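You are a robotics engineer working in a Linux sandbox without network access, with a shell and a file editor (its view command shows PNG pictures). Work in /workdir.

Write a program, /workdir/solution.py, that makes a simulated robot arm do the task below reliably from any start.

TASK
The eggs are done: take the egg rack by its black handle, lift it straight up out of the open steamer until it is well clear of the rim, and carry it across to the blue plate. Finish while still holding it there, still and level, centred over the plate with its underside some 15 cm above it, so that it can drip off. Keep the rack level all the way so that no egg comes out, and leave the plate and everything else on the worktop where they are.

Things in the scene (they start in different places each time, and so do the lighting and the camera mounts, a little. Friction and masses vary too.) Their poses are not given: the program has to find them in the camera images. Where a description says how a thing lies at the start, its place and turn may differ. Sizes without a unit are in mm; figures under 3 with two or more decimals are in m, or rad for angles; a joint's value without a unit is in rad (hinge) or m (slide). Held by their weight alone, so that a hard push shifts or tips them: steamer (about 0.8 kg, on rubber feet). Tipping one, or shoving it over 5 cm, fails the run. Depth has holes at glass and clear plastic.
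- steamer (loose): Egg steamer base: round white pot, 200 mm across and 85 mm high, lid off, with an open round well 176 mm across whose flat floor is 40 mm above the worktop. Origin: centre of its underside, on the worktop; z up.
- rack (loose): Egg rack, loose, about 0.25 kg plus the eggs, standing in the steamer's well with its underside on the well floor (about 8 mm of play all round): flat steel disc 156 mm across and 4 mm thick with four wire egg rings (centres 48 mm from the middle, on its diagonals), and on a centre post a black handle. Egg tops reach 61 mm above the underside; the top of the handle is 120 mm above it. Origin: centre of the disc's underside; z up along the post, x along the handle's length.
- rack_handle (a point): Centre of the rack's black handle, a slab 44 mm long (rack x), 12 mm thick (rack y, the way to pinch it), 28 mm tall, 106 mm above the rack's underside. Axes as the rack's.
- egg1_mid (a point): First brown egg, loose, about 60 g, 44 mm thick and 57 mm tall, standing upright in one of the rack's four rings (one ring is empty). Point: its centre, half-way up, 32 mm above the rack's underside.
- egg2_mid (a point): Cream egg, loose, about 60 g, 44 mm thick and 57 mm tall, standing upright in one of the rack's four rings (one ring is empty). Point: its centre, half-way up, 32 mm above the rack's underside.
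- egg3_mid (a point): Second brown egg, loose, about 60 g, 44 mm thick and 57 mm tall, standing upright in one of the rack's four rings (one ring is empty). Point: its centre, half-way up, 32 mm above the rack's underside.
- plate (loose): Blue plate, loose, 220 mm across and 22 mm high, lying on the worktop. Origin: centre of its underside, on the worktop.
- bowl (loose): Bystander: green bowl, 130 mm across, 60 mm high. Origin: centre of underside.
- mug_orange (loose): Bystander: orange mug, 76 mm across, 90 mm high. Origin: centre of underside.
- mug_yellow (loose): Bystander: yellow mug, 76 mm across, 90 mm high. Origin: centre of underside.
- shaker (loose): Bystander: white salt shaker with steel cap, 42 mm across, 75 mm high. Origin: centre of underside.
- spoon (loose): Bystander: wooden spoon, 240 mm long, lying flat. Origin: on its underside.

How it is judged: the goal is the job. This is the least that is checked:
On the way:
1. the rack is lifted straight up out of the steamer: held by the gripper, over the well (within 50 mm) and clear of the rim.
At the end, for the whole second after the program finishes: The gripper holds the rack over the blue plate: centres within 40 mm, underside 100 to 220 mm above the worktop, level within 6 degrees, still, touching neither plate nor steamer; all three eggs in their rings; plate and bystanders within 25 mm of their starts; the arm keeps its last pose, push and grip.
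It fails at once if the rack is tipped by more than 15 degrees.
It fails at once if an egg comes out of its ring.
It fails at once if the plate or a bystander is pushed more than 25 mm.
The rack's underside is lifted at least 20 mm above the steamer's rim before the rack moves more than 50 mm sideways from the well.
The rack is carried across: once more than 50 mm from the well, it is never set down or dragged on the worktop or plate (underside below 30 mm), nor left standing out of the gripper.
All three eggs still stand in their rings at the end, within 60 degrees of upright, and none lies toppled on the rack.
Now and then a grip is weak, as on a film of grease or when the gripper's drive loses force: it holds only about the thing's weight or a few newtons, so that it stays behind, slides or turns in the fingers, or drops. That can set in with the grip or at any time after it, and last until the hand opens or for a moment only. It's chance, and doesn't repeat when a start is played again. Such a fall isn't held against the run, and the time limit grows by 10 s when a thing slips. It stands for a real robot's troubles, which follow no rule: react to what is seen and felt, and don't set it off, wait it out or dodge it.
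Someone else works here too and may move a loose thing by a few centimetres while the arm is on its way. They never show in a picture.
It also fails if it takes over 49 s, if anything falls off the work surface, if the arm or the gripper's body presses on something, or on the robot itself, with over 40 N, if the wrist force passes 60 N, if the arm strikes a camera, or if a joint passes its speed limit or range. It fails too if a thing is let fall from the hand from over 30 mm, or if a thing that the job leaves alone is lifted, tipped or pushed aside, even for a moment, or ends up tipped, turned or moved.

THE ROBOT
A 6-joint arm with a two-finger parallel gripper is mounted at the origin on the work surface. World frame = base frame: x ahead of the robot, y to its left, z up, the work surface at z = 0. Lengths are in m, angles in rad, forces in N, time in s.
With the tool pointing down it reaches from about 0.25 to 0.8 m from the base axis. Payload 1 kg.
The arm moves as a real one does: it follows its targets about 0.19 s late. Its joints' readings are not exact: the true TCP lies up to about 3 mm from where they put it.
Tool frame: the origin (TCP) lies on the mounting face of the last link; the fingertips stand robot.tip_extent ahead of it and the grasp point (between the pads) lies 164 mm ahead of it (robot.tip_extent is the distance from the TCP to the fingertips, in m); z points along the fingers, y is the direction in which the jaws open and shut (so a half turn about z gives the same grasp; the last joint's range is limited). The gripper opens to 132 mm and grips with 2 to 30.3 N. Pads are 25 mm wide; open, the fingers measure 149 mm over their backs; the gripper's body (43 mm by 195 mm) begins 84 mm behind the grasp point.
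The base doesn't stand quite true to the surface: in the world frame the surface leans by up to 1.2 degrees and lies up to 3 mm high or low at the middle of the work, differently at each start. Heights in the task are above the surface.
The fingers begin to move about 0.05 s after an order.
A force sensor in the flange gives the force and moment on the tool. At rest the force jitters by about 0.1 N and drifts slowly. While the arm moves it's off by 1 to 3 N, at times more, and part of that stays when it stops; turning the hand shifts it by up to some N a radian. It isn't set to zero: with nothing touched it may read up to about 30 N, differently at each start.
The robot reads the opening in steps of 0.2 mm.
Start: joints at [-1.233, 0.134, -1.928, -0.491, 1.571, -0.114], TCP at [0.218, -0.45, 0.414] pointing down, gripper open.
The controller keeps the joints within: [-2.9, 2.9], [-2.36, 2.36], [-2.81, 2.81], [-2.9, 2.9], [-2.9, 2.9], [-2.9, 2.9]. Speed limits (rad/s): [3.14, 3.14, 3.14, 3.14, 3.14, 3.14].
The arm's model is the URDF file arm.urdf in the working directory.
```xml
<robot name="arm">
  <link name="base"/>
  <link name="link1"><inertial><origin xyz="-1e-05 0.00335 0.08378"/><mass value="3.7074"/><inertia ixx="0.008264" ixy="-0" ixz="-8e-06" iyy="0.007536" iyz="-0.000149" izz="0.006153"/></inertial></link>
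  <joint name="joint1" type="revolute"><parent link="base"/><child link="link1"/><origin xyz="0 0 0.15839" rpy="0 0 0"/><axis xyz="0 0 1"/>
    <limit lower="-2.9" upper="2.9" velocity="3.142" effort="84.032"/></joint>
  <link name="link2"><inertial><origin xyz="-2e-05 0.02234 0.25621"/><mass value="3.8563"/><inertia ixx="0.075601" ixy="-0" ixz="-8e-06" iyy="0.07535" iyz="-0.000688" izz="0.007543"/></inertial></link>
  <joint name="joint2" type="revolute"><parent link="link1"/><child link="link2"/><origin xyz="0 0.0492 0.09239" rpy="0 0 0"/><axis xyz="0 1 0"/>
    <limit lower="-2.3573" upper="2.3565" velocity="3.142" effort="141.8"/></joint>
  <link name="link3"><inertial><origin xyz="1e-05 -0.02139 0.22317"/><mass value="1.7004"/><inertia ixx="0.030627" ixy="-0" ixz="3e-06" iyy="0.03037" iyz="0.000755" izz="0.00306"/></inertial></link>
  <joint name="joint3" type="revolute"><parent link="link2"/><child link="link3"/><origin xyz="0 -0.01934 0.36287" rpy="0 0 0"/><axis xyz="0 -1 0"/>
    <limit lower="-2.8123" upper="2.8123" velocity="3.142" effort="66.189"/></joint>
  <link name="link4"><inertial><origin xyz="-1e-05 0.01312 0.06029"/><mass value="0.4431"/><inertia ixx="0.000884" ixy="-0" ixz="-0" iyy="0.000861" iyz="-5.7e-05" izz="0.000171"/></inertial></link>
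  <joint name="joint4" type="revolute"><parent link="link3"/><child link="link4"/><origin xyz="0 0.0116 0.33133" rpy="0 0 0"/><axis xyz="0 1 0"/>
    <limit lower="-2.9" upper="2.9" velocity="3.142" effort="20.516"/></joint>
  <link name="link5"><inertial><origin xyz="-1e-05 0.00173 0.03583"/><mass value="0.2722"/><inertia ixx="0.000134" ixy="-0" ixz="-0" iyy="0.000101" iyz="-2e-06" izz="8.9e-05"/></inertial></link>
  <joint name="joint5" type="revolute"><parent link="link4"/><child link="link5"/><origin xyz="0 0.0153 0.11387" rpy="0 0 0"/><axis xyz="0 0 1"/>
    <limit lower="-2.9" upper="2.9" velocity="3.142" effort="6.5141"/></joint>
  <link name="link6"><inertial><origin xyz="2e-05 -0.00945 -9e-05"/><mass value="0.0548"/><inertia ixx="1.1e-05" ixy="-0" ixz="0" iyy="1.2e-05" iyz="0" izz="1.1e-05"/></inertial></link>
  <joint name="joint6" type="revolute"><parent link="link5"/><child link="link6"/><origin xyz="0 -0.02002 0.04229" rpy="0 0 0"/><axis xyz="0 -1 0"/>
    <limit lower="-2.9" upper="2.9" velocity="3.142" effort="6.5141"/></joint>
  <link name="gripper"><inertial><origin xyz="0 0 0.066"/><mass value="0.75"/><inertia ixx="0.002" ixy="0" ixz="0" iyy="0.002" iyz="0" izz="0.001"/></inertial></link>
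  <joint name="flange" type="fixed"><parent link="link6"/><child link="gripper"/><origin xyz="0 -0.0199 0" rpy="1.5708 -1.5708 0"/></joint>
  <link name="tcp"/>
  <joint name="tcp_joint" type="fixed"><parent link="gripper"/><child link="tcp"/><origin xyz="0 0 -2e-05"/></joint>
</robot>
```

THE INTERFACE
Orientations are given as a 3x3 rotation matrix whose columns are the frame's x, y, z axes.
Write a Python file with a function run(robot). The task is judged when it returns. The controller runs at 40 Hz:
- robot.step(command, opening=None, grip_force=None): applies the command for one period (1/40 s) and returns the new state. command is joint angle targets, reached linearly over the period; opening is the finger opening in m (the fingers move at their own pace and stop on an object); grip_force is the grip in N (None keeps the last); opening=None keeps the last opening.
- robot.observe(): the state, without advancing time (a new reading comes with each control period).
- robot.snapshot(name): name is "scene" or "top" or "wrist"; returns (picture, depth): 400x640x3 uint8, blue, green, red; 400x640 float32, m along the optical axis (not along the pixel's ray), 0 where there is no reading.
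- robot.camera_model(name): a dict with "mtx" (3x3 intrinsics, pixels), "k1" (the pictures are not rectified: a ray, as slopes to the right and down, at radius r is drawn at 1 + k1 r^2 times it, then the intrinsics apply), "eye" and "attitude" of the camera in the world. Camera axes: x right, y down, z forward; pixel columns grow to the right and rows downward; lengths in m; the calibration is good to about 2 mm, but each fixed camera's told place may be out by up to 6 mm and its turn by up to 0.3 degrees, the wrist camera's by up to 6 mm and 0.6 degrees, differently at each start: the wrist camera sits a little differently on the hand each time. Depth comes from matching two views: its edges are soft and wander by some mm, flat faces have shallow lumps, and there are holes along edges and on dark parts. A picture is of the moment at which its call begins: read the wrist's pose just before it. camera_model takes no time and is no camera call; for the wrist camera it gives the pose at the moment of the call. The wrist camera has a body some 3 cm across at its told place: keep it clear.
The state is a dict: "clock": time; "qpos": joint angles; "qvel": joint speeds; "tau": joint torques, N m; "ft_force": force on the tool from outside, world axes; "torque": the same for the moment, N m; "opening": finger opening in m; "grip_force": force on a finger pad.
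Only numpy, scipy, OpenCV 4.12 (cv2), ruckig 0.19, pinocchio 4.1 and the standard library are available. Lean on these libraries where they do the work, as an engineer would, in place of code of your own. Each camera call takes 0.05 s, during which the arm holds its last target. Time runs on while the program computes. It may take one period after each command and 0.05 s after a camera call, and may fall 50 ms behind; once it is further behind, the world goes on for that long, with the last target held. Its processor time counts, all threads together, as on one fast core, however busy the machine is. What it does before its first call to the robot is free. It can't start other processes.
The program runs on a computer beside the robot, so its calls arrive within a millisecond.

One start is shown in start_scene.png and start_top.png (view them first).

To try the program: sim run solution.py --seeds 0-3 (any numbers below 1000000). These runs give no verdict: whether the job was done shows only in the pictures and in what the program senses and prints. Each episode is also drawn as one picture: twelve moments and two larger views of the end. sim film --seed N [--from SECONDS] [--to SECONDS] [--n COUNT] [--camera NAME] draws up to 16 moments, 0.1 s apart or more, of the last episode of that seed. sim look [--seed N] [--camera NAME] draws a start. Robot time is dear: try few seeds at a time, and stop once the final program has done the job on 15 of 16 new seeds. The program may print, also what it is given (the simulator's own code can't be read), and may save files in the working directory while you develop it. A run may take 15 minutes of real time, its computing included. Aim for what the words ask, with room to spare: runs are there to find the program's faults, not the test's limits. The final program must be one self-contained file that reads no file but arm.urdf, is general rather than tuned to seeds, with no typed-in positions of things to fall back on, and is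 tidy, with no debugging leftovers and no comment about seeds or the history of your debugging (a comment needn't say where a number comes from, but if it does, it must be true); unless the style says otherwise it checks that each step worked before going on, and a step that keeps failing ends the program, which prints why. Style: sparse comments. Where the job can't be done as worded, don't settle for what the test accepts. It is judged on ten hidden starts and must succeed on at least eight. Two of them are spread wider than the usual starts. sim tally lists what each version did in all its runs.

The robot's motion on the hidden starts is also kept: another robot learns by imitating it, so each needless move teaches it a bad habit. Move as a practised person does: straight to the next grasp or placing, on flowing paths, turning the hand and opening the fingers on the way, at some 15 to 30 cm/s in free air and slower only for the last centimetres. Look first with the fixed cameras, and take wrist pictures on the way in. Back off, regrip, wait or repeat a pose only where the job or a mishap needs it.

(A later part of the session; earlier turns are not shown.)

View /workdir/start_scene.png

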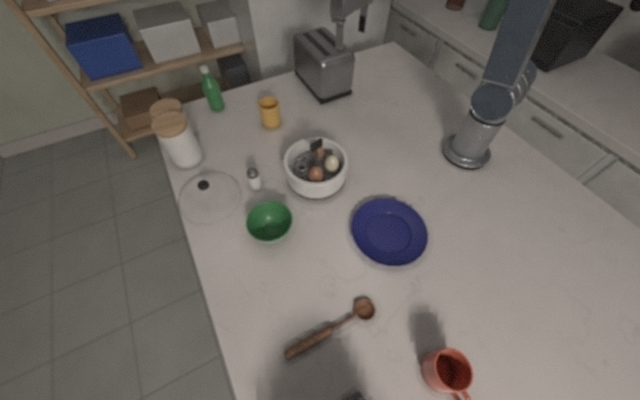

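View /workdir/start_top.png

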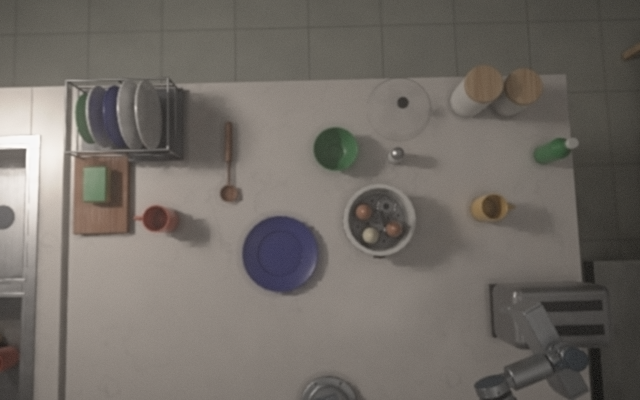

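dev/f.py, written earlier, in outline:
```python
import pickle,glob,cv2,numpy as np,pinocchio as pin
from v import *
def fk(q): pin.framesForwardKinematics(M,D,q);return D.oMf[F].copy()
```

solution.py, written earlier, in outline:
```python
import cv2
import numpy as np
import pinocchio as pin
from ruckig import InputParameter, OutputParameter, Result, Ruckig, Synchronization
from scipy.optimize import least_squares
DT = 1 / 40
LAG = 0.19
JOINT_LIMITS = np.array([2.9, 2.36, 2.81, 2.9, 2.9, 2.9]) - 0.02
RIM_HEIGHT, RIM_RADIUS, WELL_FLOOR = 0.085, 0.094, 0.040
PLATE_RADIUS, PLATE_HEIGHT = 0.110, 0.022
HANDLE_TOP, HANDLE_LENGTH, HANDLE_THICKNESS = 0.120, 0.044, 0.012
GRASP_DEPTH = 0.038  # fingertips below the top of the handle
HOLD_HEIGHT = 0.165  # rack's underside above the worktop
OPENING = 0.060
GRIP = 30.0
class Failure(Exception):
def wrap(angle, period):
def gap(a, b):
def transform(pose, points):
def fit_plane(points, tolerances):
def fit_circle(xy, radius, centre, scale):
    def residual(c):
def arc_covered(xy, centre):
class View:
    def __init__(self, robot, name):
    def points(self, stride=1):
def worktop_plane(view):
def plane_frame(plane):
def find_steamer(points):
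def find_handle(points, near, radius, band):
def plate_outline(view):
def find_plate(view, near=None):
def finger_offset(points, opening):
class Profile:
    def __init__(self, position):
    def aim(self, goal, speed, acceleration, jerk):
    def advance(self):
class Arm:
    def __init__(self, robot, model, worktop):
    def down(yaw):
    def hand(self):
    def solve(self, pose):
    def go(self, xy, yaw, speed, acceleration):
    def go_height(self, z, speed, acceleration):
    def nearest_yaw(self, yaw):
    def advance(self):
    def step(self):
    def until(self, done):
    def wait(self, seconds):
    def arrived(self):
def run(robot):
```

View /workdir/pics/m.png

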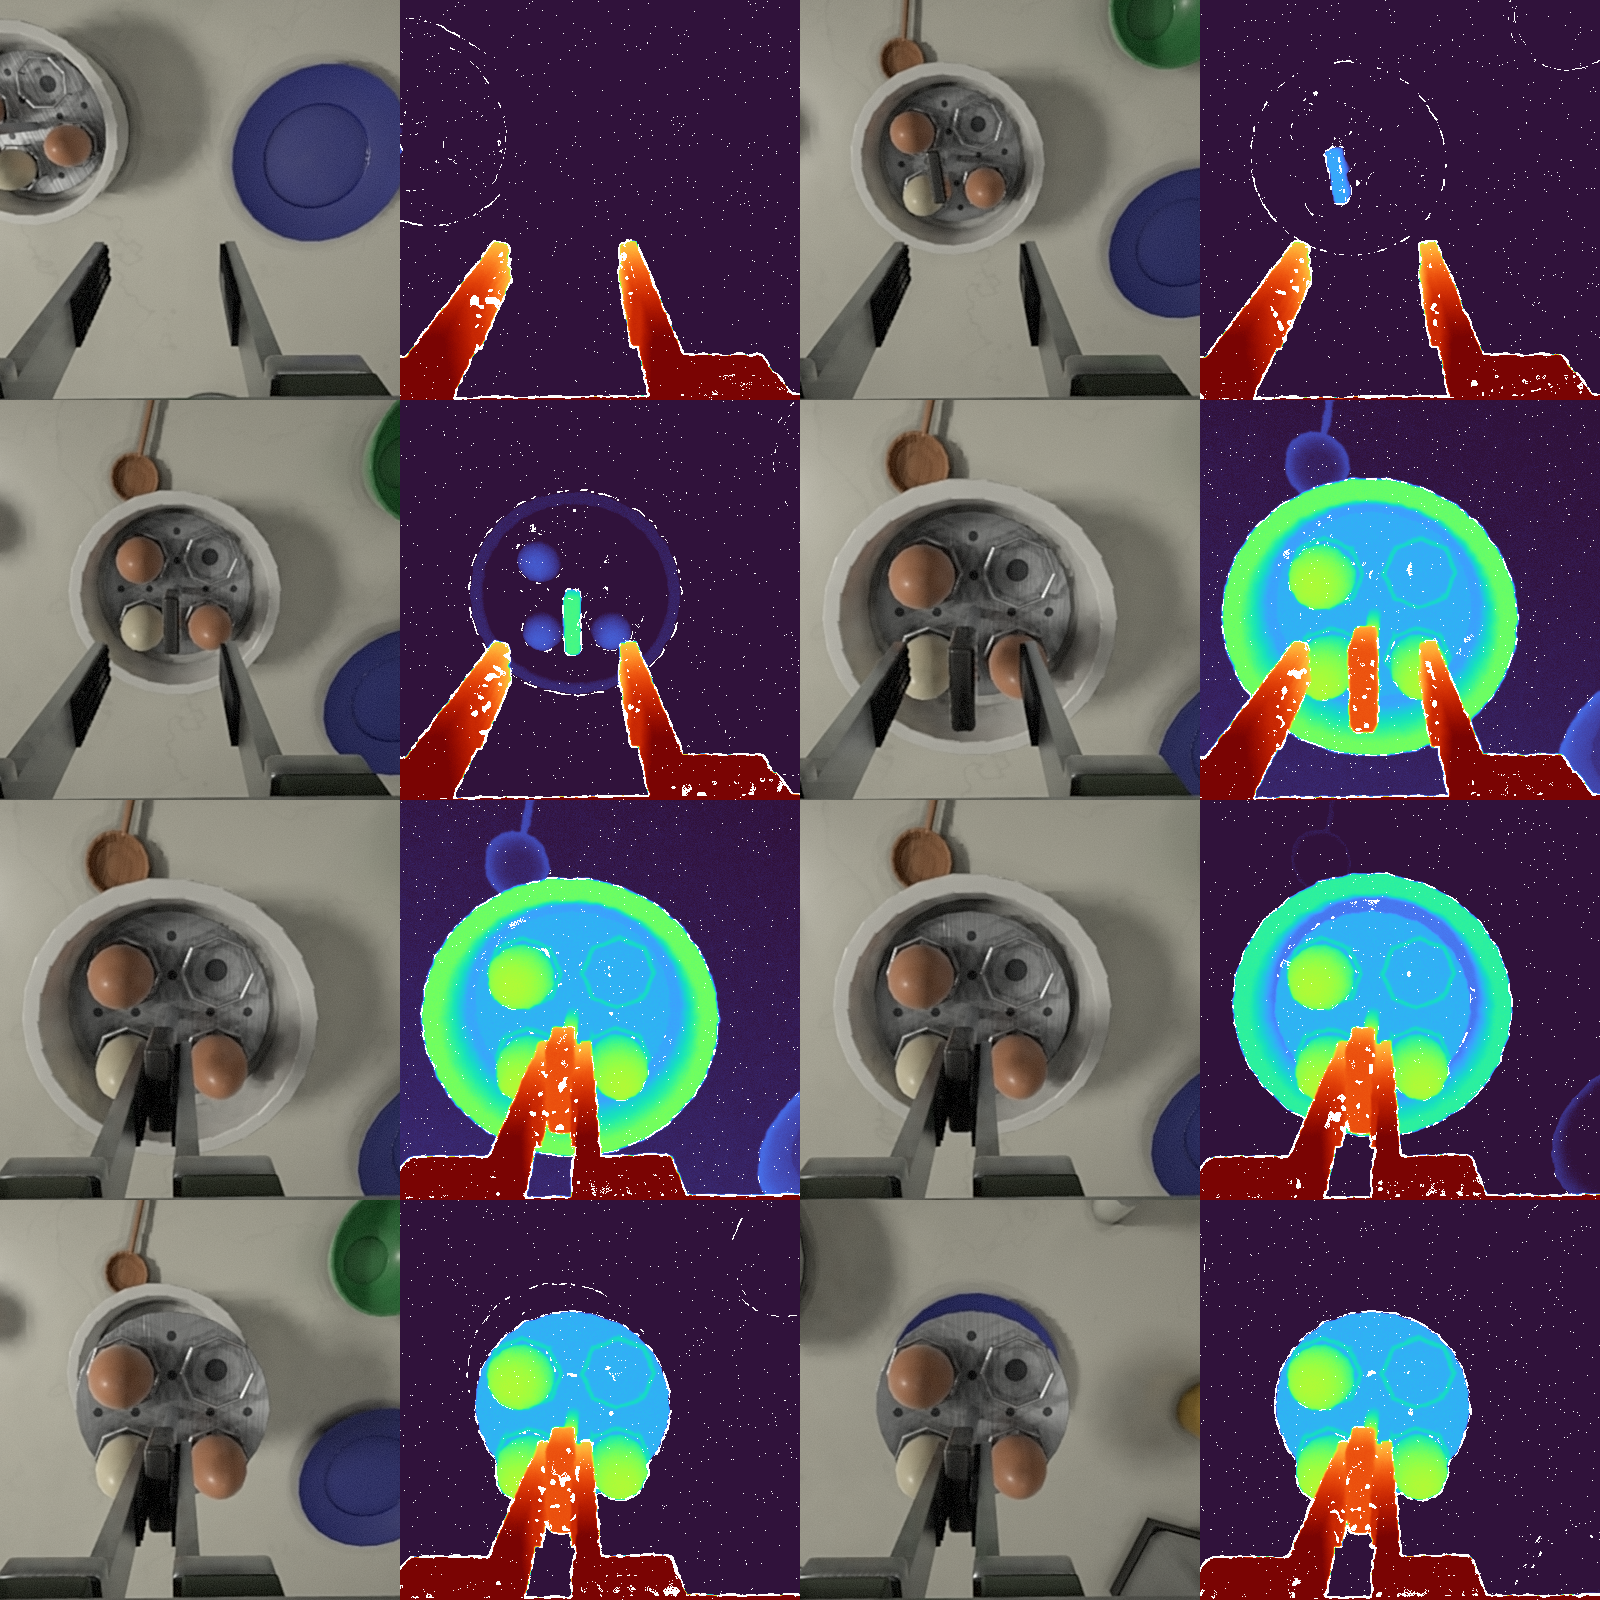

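```bash
cd /workdir; cat > dev/c.py <<'E'
from f import *
rows=[]
for f in sorted(glob.glob('data/g*')):
    d=pickle.load(open(f,'rb'));r=[]
    for n in('top','scene'):
        m,i,z=d[n];b,g,rr=cv2.split(i.astype('f4'));c=(b-np.maximum(g,rr))/(b+10)
        r+=[cv2.resize(i,None,fx=.6,fy=.6),cv2.resize(cv2.applyColorMap(np.clip(c*400,0,255).astype('u1'),cv2.COLORMAP_TURBO),None,fx=.6,fy=.6)]
    rows.append(np.hstack(r))
cv2.imwrite('pics/m.png',np.vstack(rows))
E
python3 dev/c.py
```

View /workdir/pics/m.png

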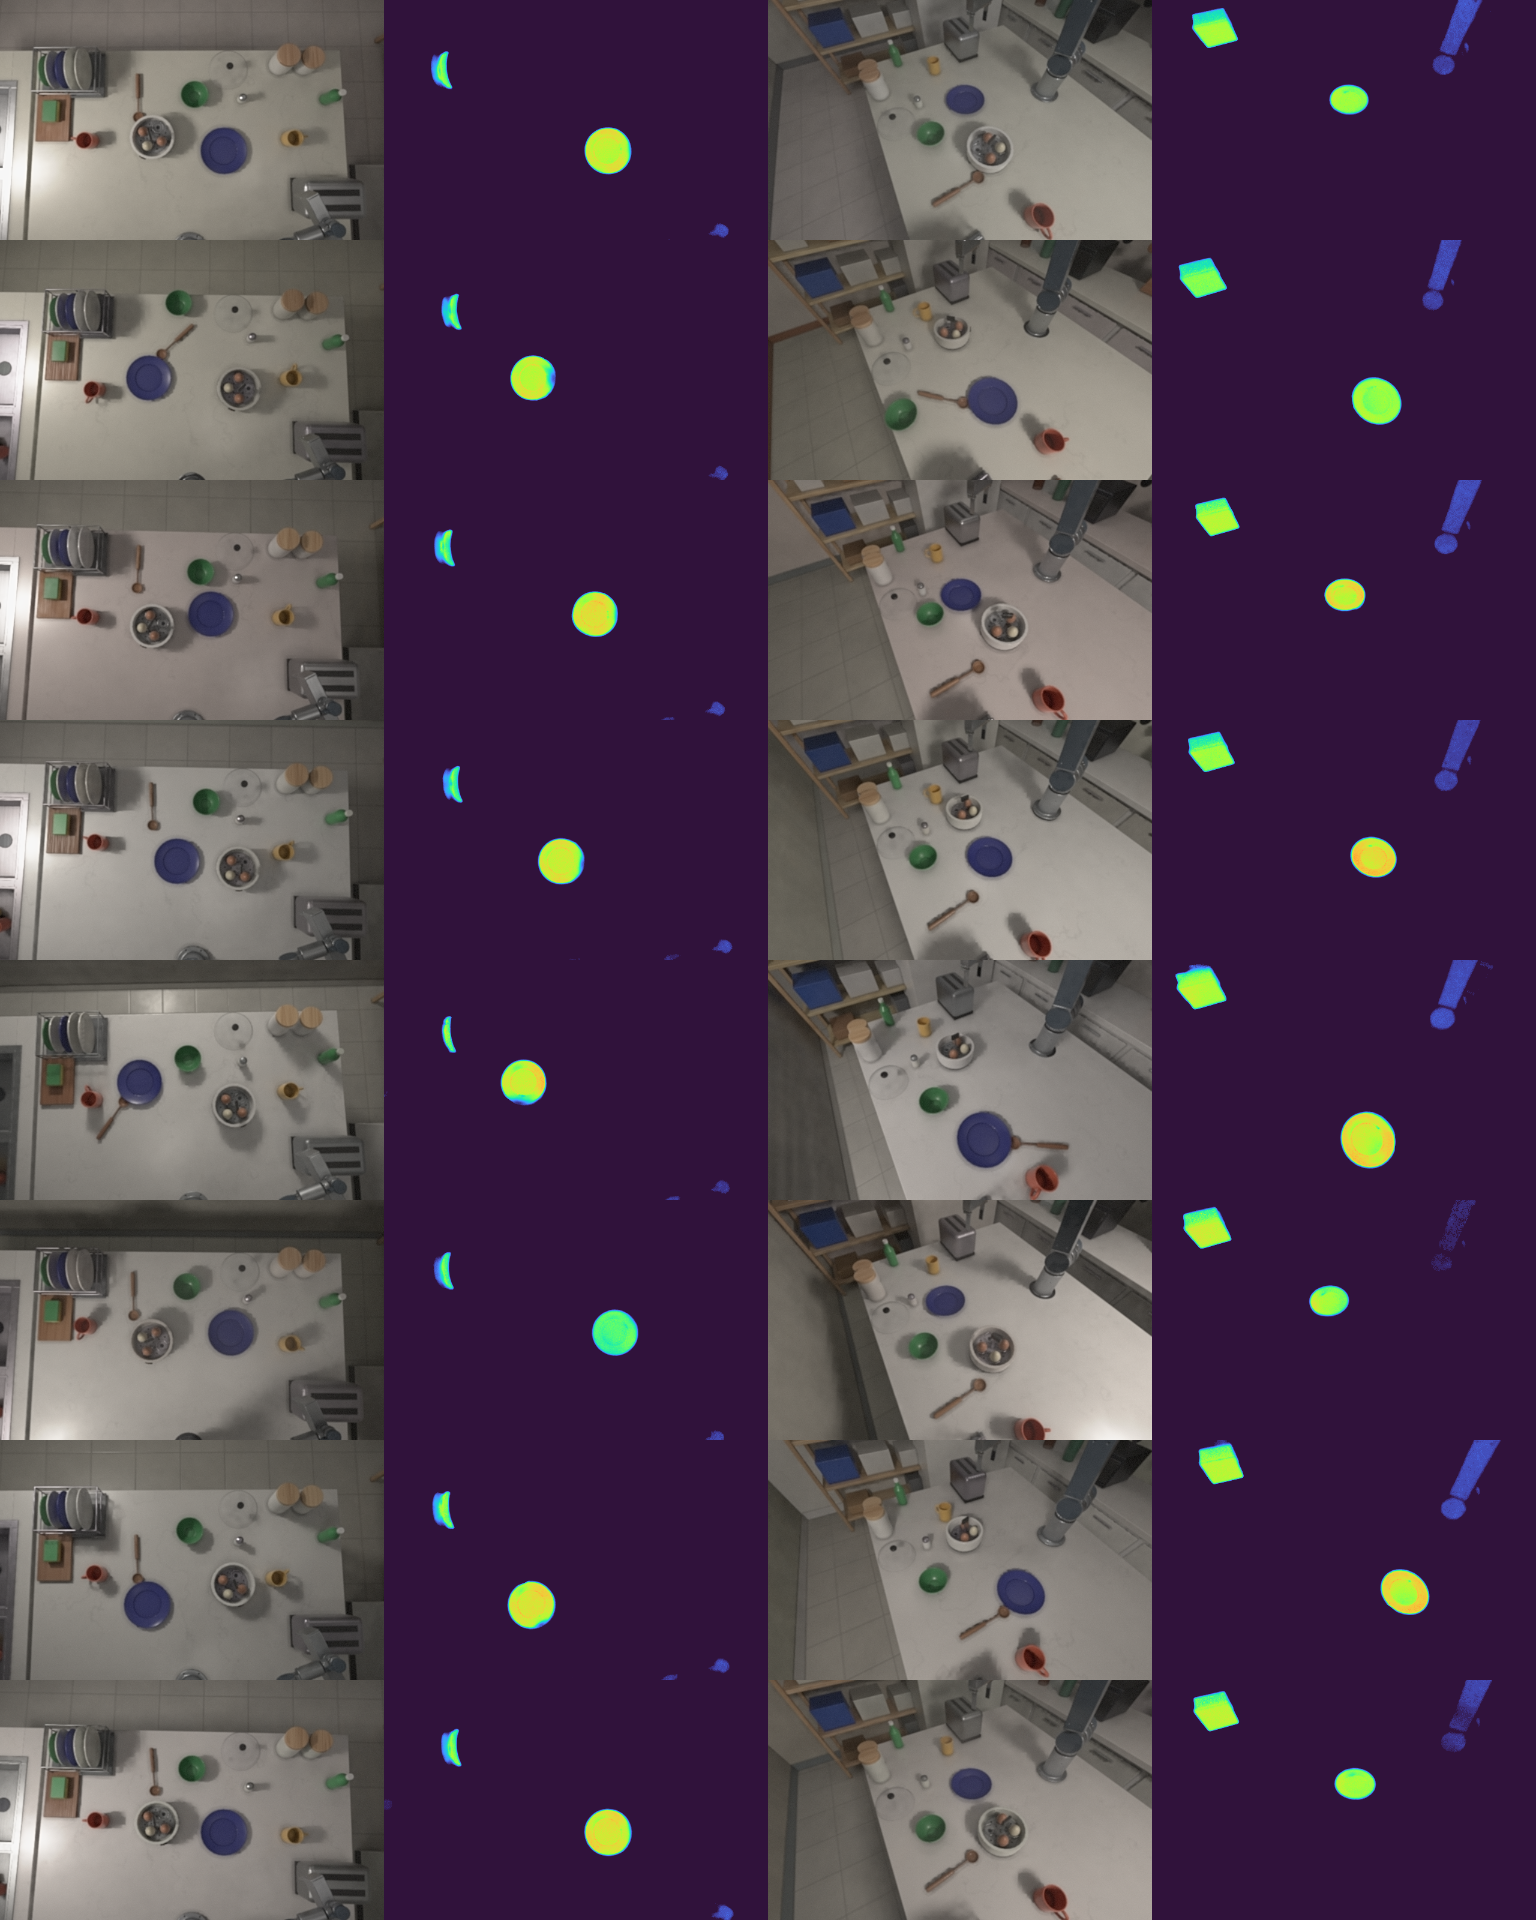

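```bash
cd /workdir; cat > dev/t.py <<'E'
import sys,pickle,glob,time;sys.path.insert(0,'.')
from solution import *
import solution as S
np.set_printoptions(precision=4,suppress=True,linewidth=200)
class R:
    def __init__(s,d):s.d=d
    def camera_model(s,n):return s.d[n][0]
    def snapshot(s,n):return s.d[n][1:]
for f in sorted(glob.glob('data/g*')):
    d=pickle.load(open(f,'rb'));View._rays.clear();print(f)
    for n in('top','scene'):
        v=View(R(d),n);v.pose=plane_frame(worktop_plane(v)).actInv(v.pose)
        p=v.points();st=find_steamer(p)
        o=[]
        for xy in plate_outline(v):
            c=np.linalg.lstsq(np.c_[2*xy,np.ones(len(xy))],(xy**2).sum(1),rcond=None)[0];o.append((len(xy),c[:2],round(np.sqrt(c[2]+c[:2]@c[:2]),4)))
        print(' ',n,st,find_handle(p,st,.05,.012),find_plate(v),o)
E
python3 dev/t.py
```

```text
data/g0_1234.pkl
  top [0.5208 0.168 ] [ 0.5258  0.1681  0.1537 -2.8501] [ 0.4588 -0.1621] [(213, array([ 0.4581, -0.1598]), np.float64(0.1055))]
  scene [0.516  0.1675] [ 0.5188  0.1674  0.1584 -2.8483] None [(155, array([ 0.4498, -0.1622]), np.float64(0.1025))]
data/g1_1387.pkl
  top [ 0.4676 -0.2084] [ 0.4713 -0.2089  0.1536  2.4638] None [(207, array([0.517 , 0.2217]), np.float64(0.1026))]
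  scene [ 0.4746 -0.2078] [ 0.4733 -0.214   0.153   2.3663] [0.5137 0.2165] [(218, array([0.5174, 0.219 ]), np.float64(0.105))]
data/g2_1383.pkl
  top [0.4786 0.1707] [0.4805 0.1742 0.1528 2.4869] [ 0.5392 -0.104 ] [(208, array([ 0.5409, -0.1025]), np.float64(0.1057))]
  scene [0.4724 0.1749] [0.471  0.1738 0.1569 2.5964] [ 0.5342 -0.0998] [(168, array([ 0.5309, -0.1017]), np.float64(0.1049))]
data/g3_1384.pkl
  top [ 0.4507 -0.1996] [ 0.4502 -0.1984  0.1528  3.0891] [0.4772 0.0824] [(208, array([0.4784, 0.0872]), np.float64(0.1045))]
  scene [ 0.4554 -0.1953] [ 0.4497 -0.1998  0.1551 -3.0817] [0.4759 0.0874] [(195, array([0.4777, 0.0893]), np.float64(0.106))]
data/g4_1380.pkl
  top [ 0.4739 -0.1846] [ 0.471  -0.187   0.1532 -3.0444] None [(206, array([0.5998, 0.2568]), np.float64(0.1027))]
  scene [ 0.4812 -0.1953] [ 0.4763 -0.2009  0.1546 -2.9314] [0.6006 0.2492] [(254, array([0.6009, 0.25  ]), np.float64(0.1071))]
data/g5_1941.pkl
  top [0.5021 0.1718] [0.5004 0.1673 0.1542 1.9163] None [(205, array([ 0.5471, -0.2002]), np.float64(0.1031))]
  scene [0.5119 0.1765] [0.5053 0.1738 0.1573 1.9426] None [(158, array([ 0.5542, -0.1964]), np.float64(0.1027))]
data/g6_1938.pkl
  top [ 0.4707 -0.1914] [ 0.4672 -0.1897  0.1522 -2.8203] [0.382  0.2045] [(215, array([0.3847, 0.2053]), np.float64(0.1054))]
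  scene [ 0.4785 -0.1944] [ 0.4768 -0.1967  0.156  -2.837 ] [0.3826 0.2017] [(214, array([0.3833, 0.2029]), np.float64(0.1063))]
data/g7_1944.pkl
  top [0.4846 0.1695] [ 0.4852  0.1735  0.1548 -2.941 ] [ 0.4513 -0.1413] [(215, array([ 0.4509, -0.1407]), np.float64(0.1059))]
  scene [0.4879 0.1751] [ 0.4867  0.1755  0.1572 -2.8808] None [(164, array([ 0.4484, -0.1361]), np.float64(0.1027))]
```

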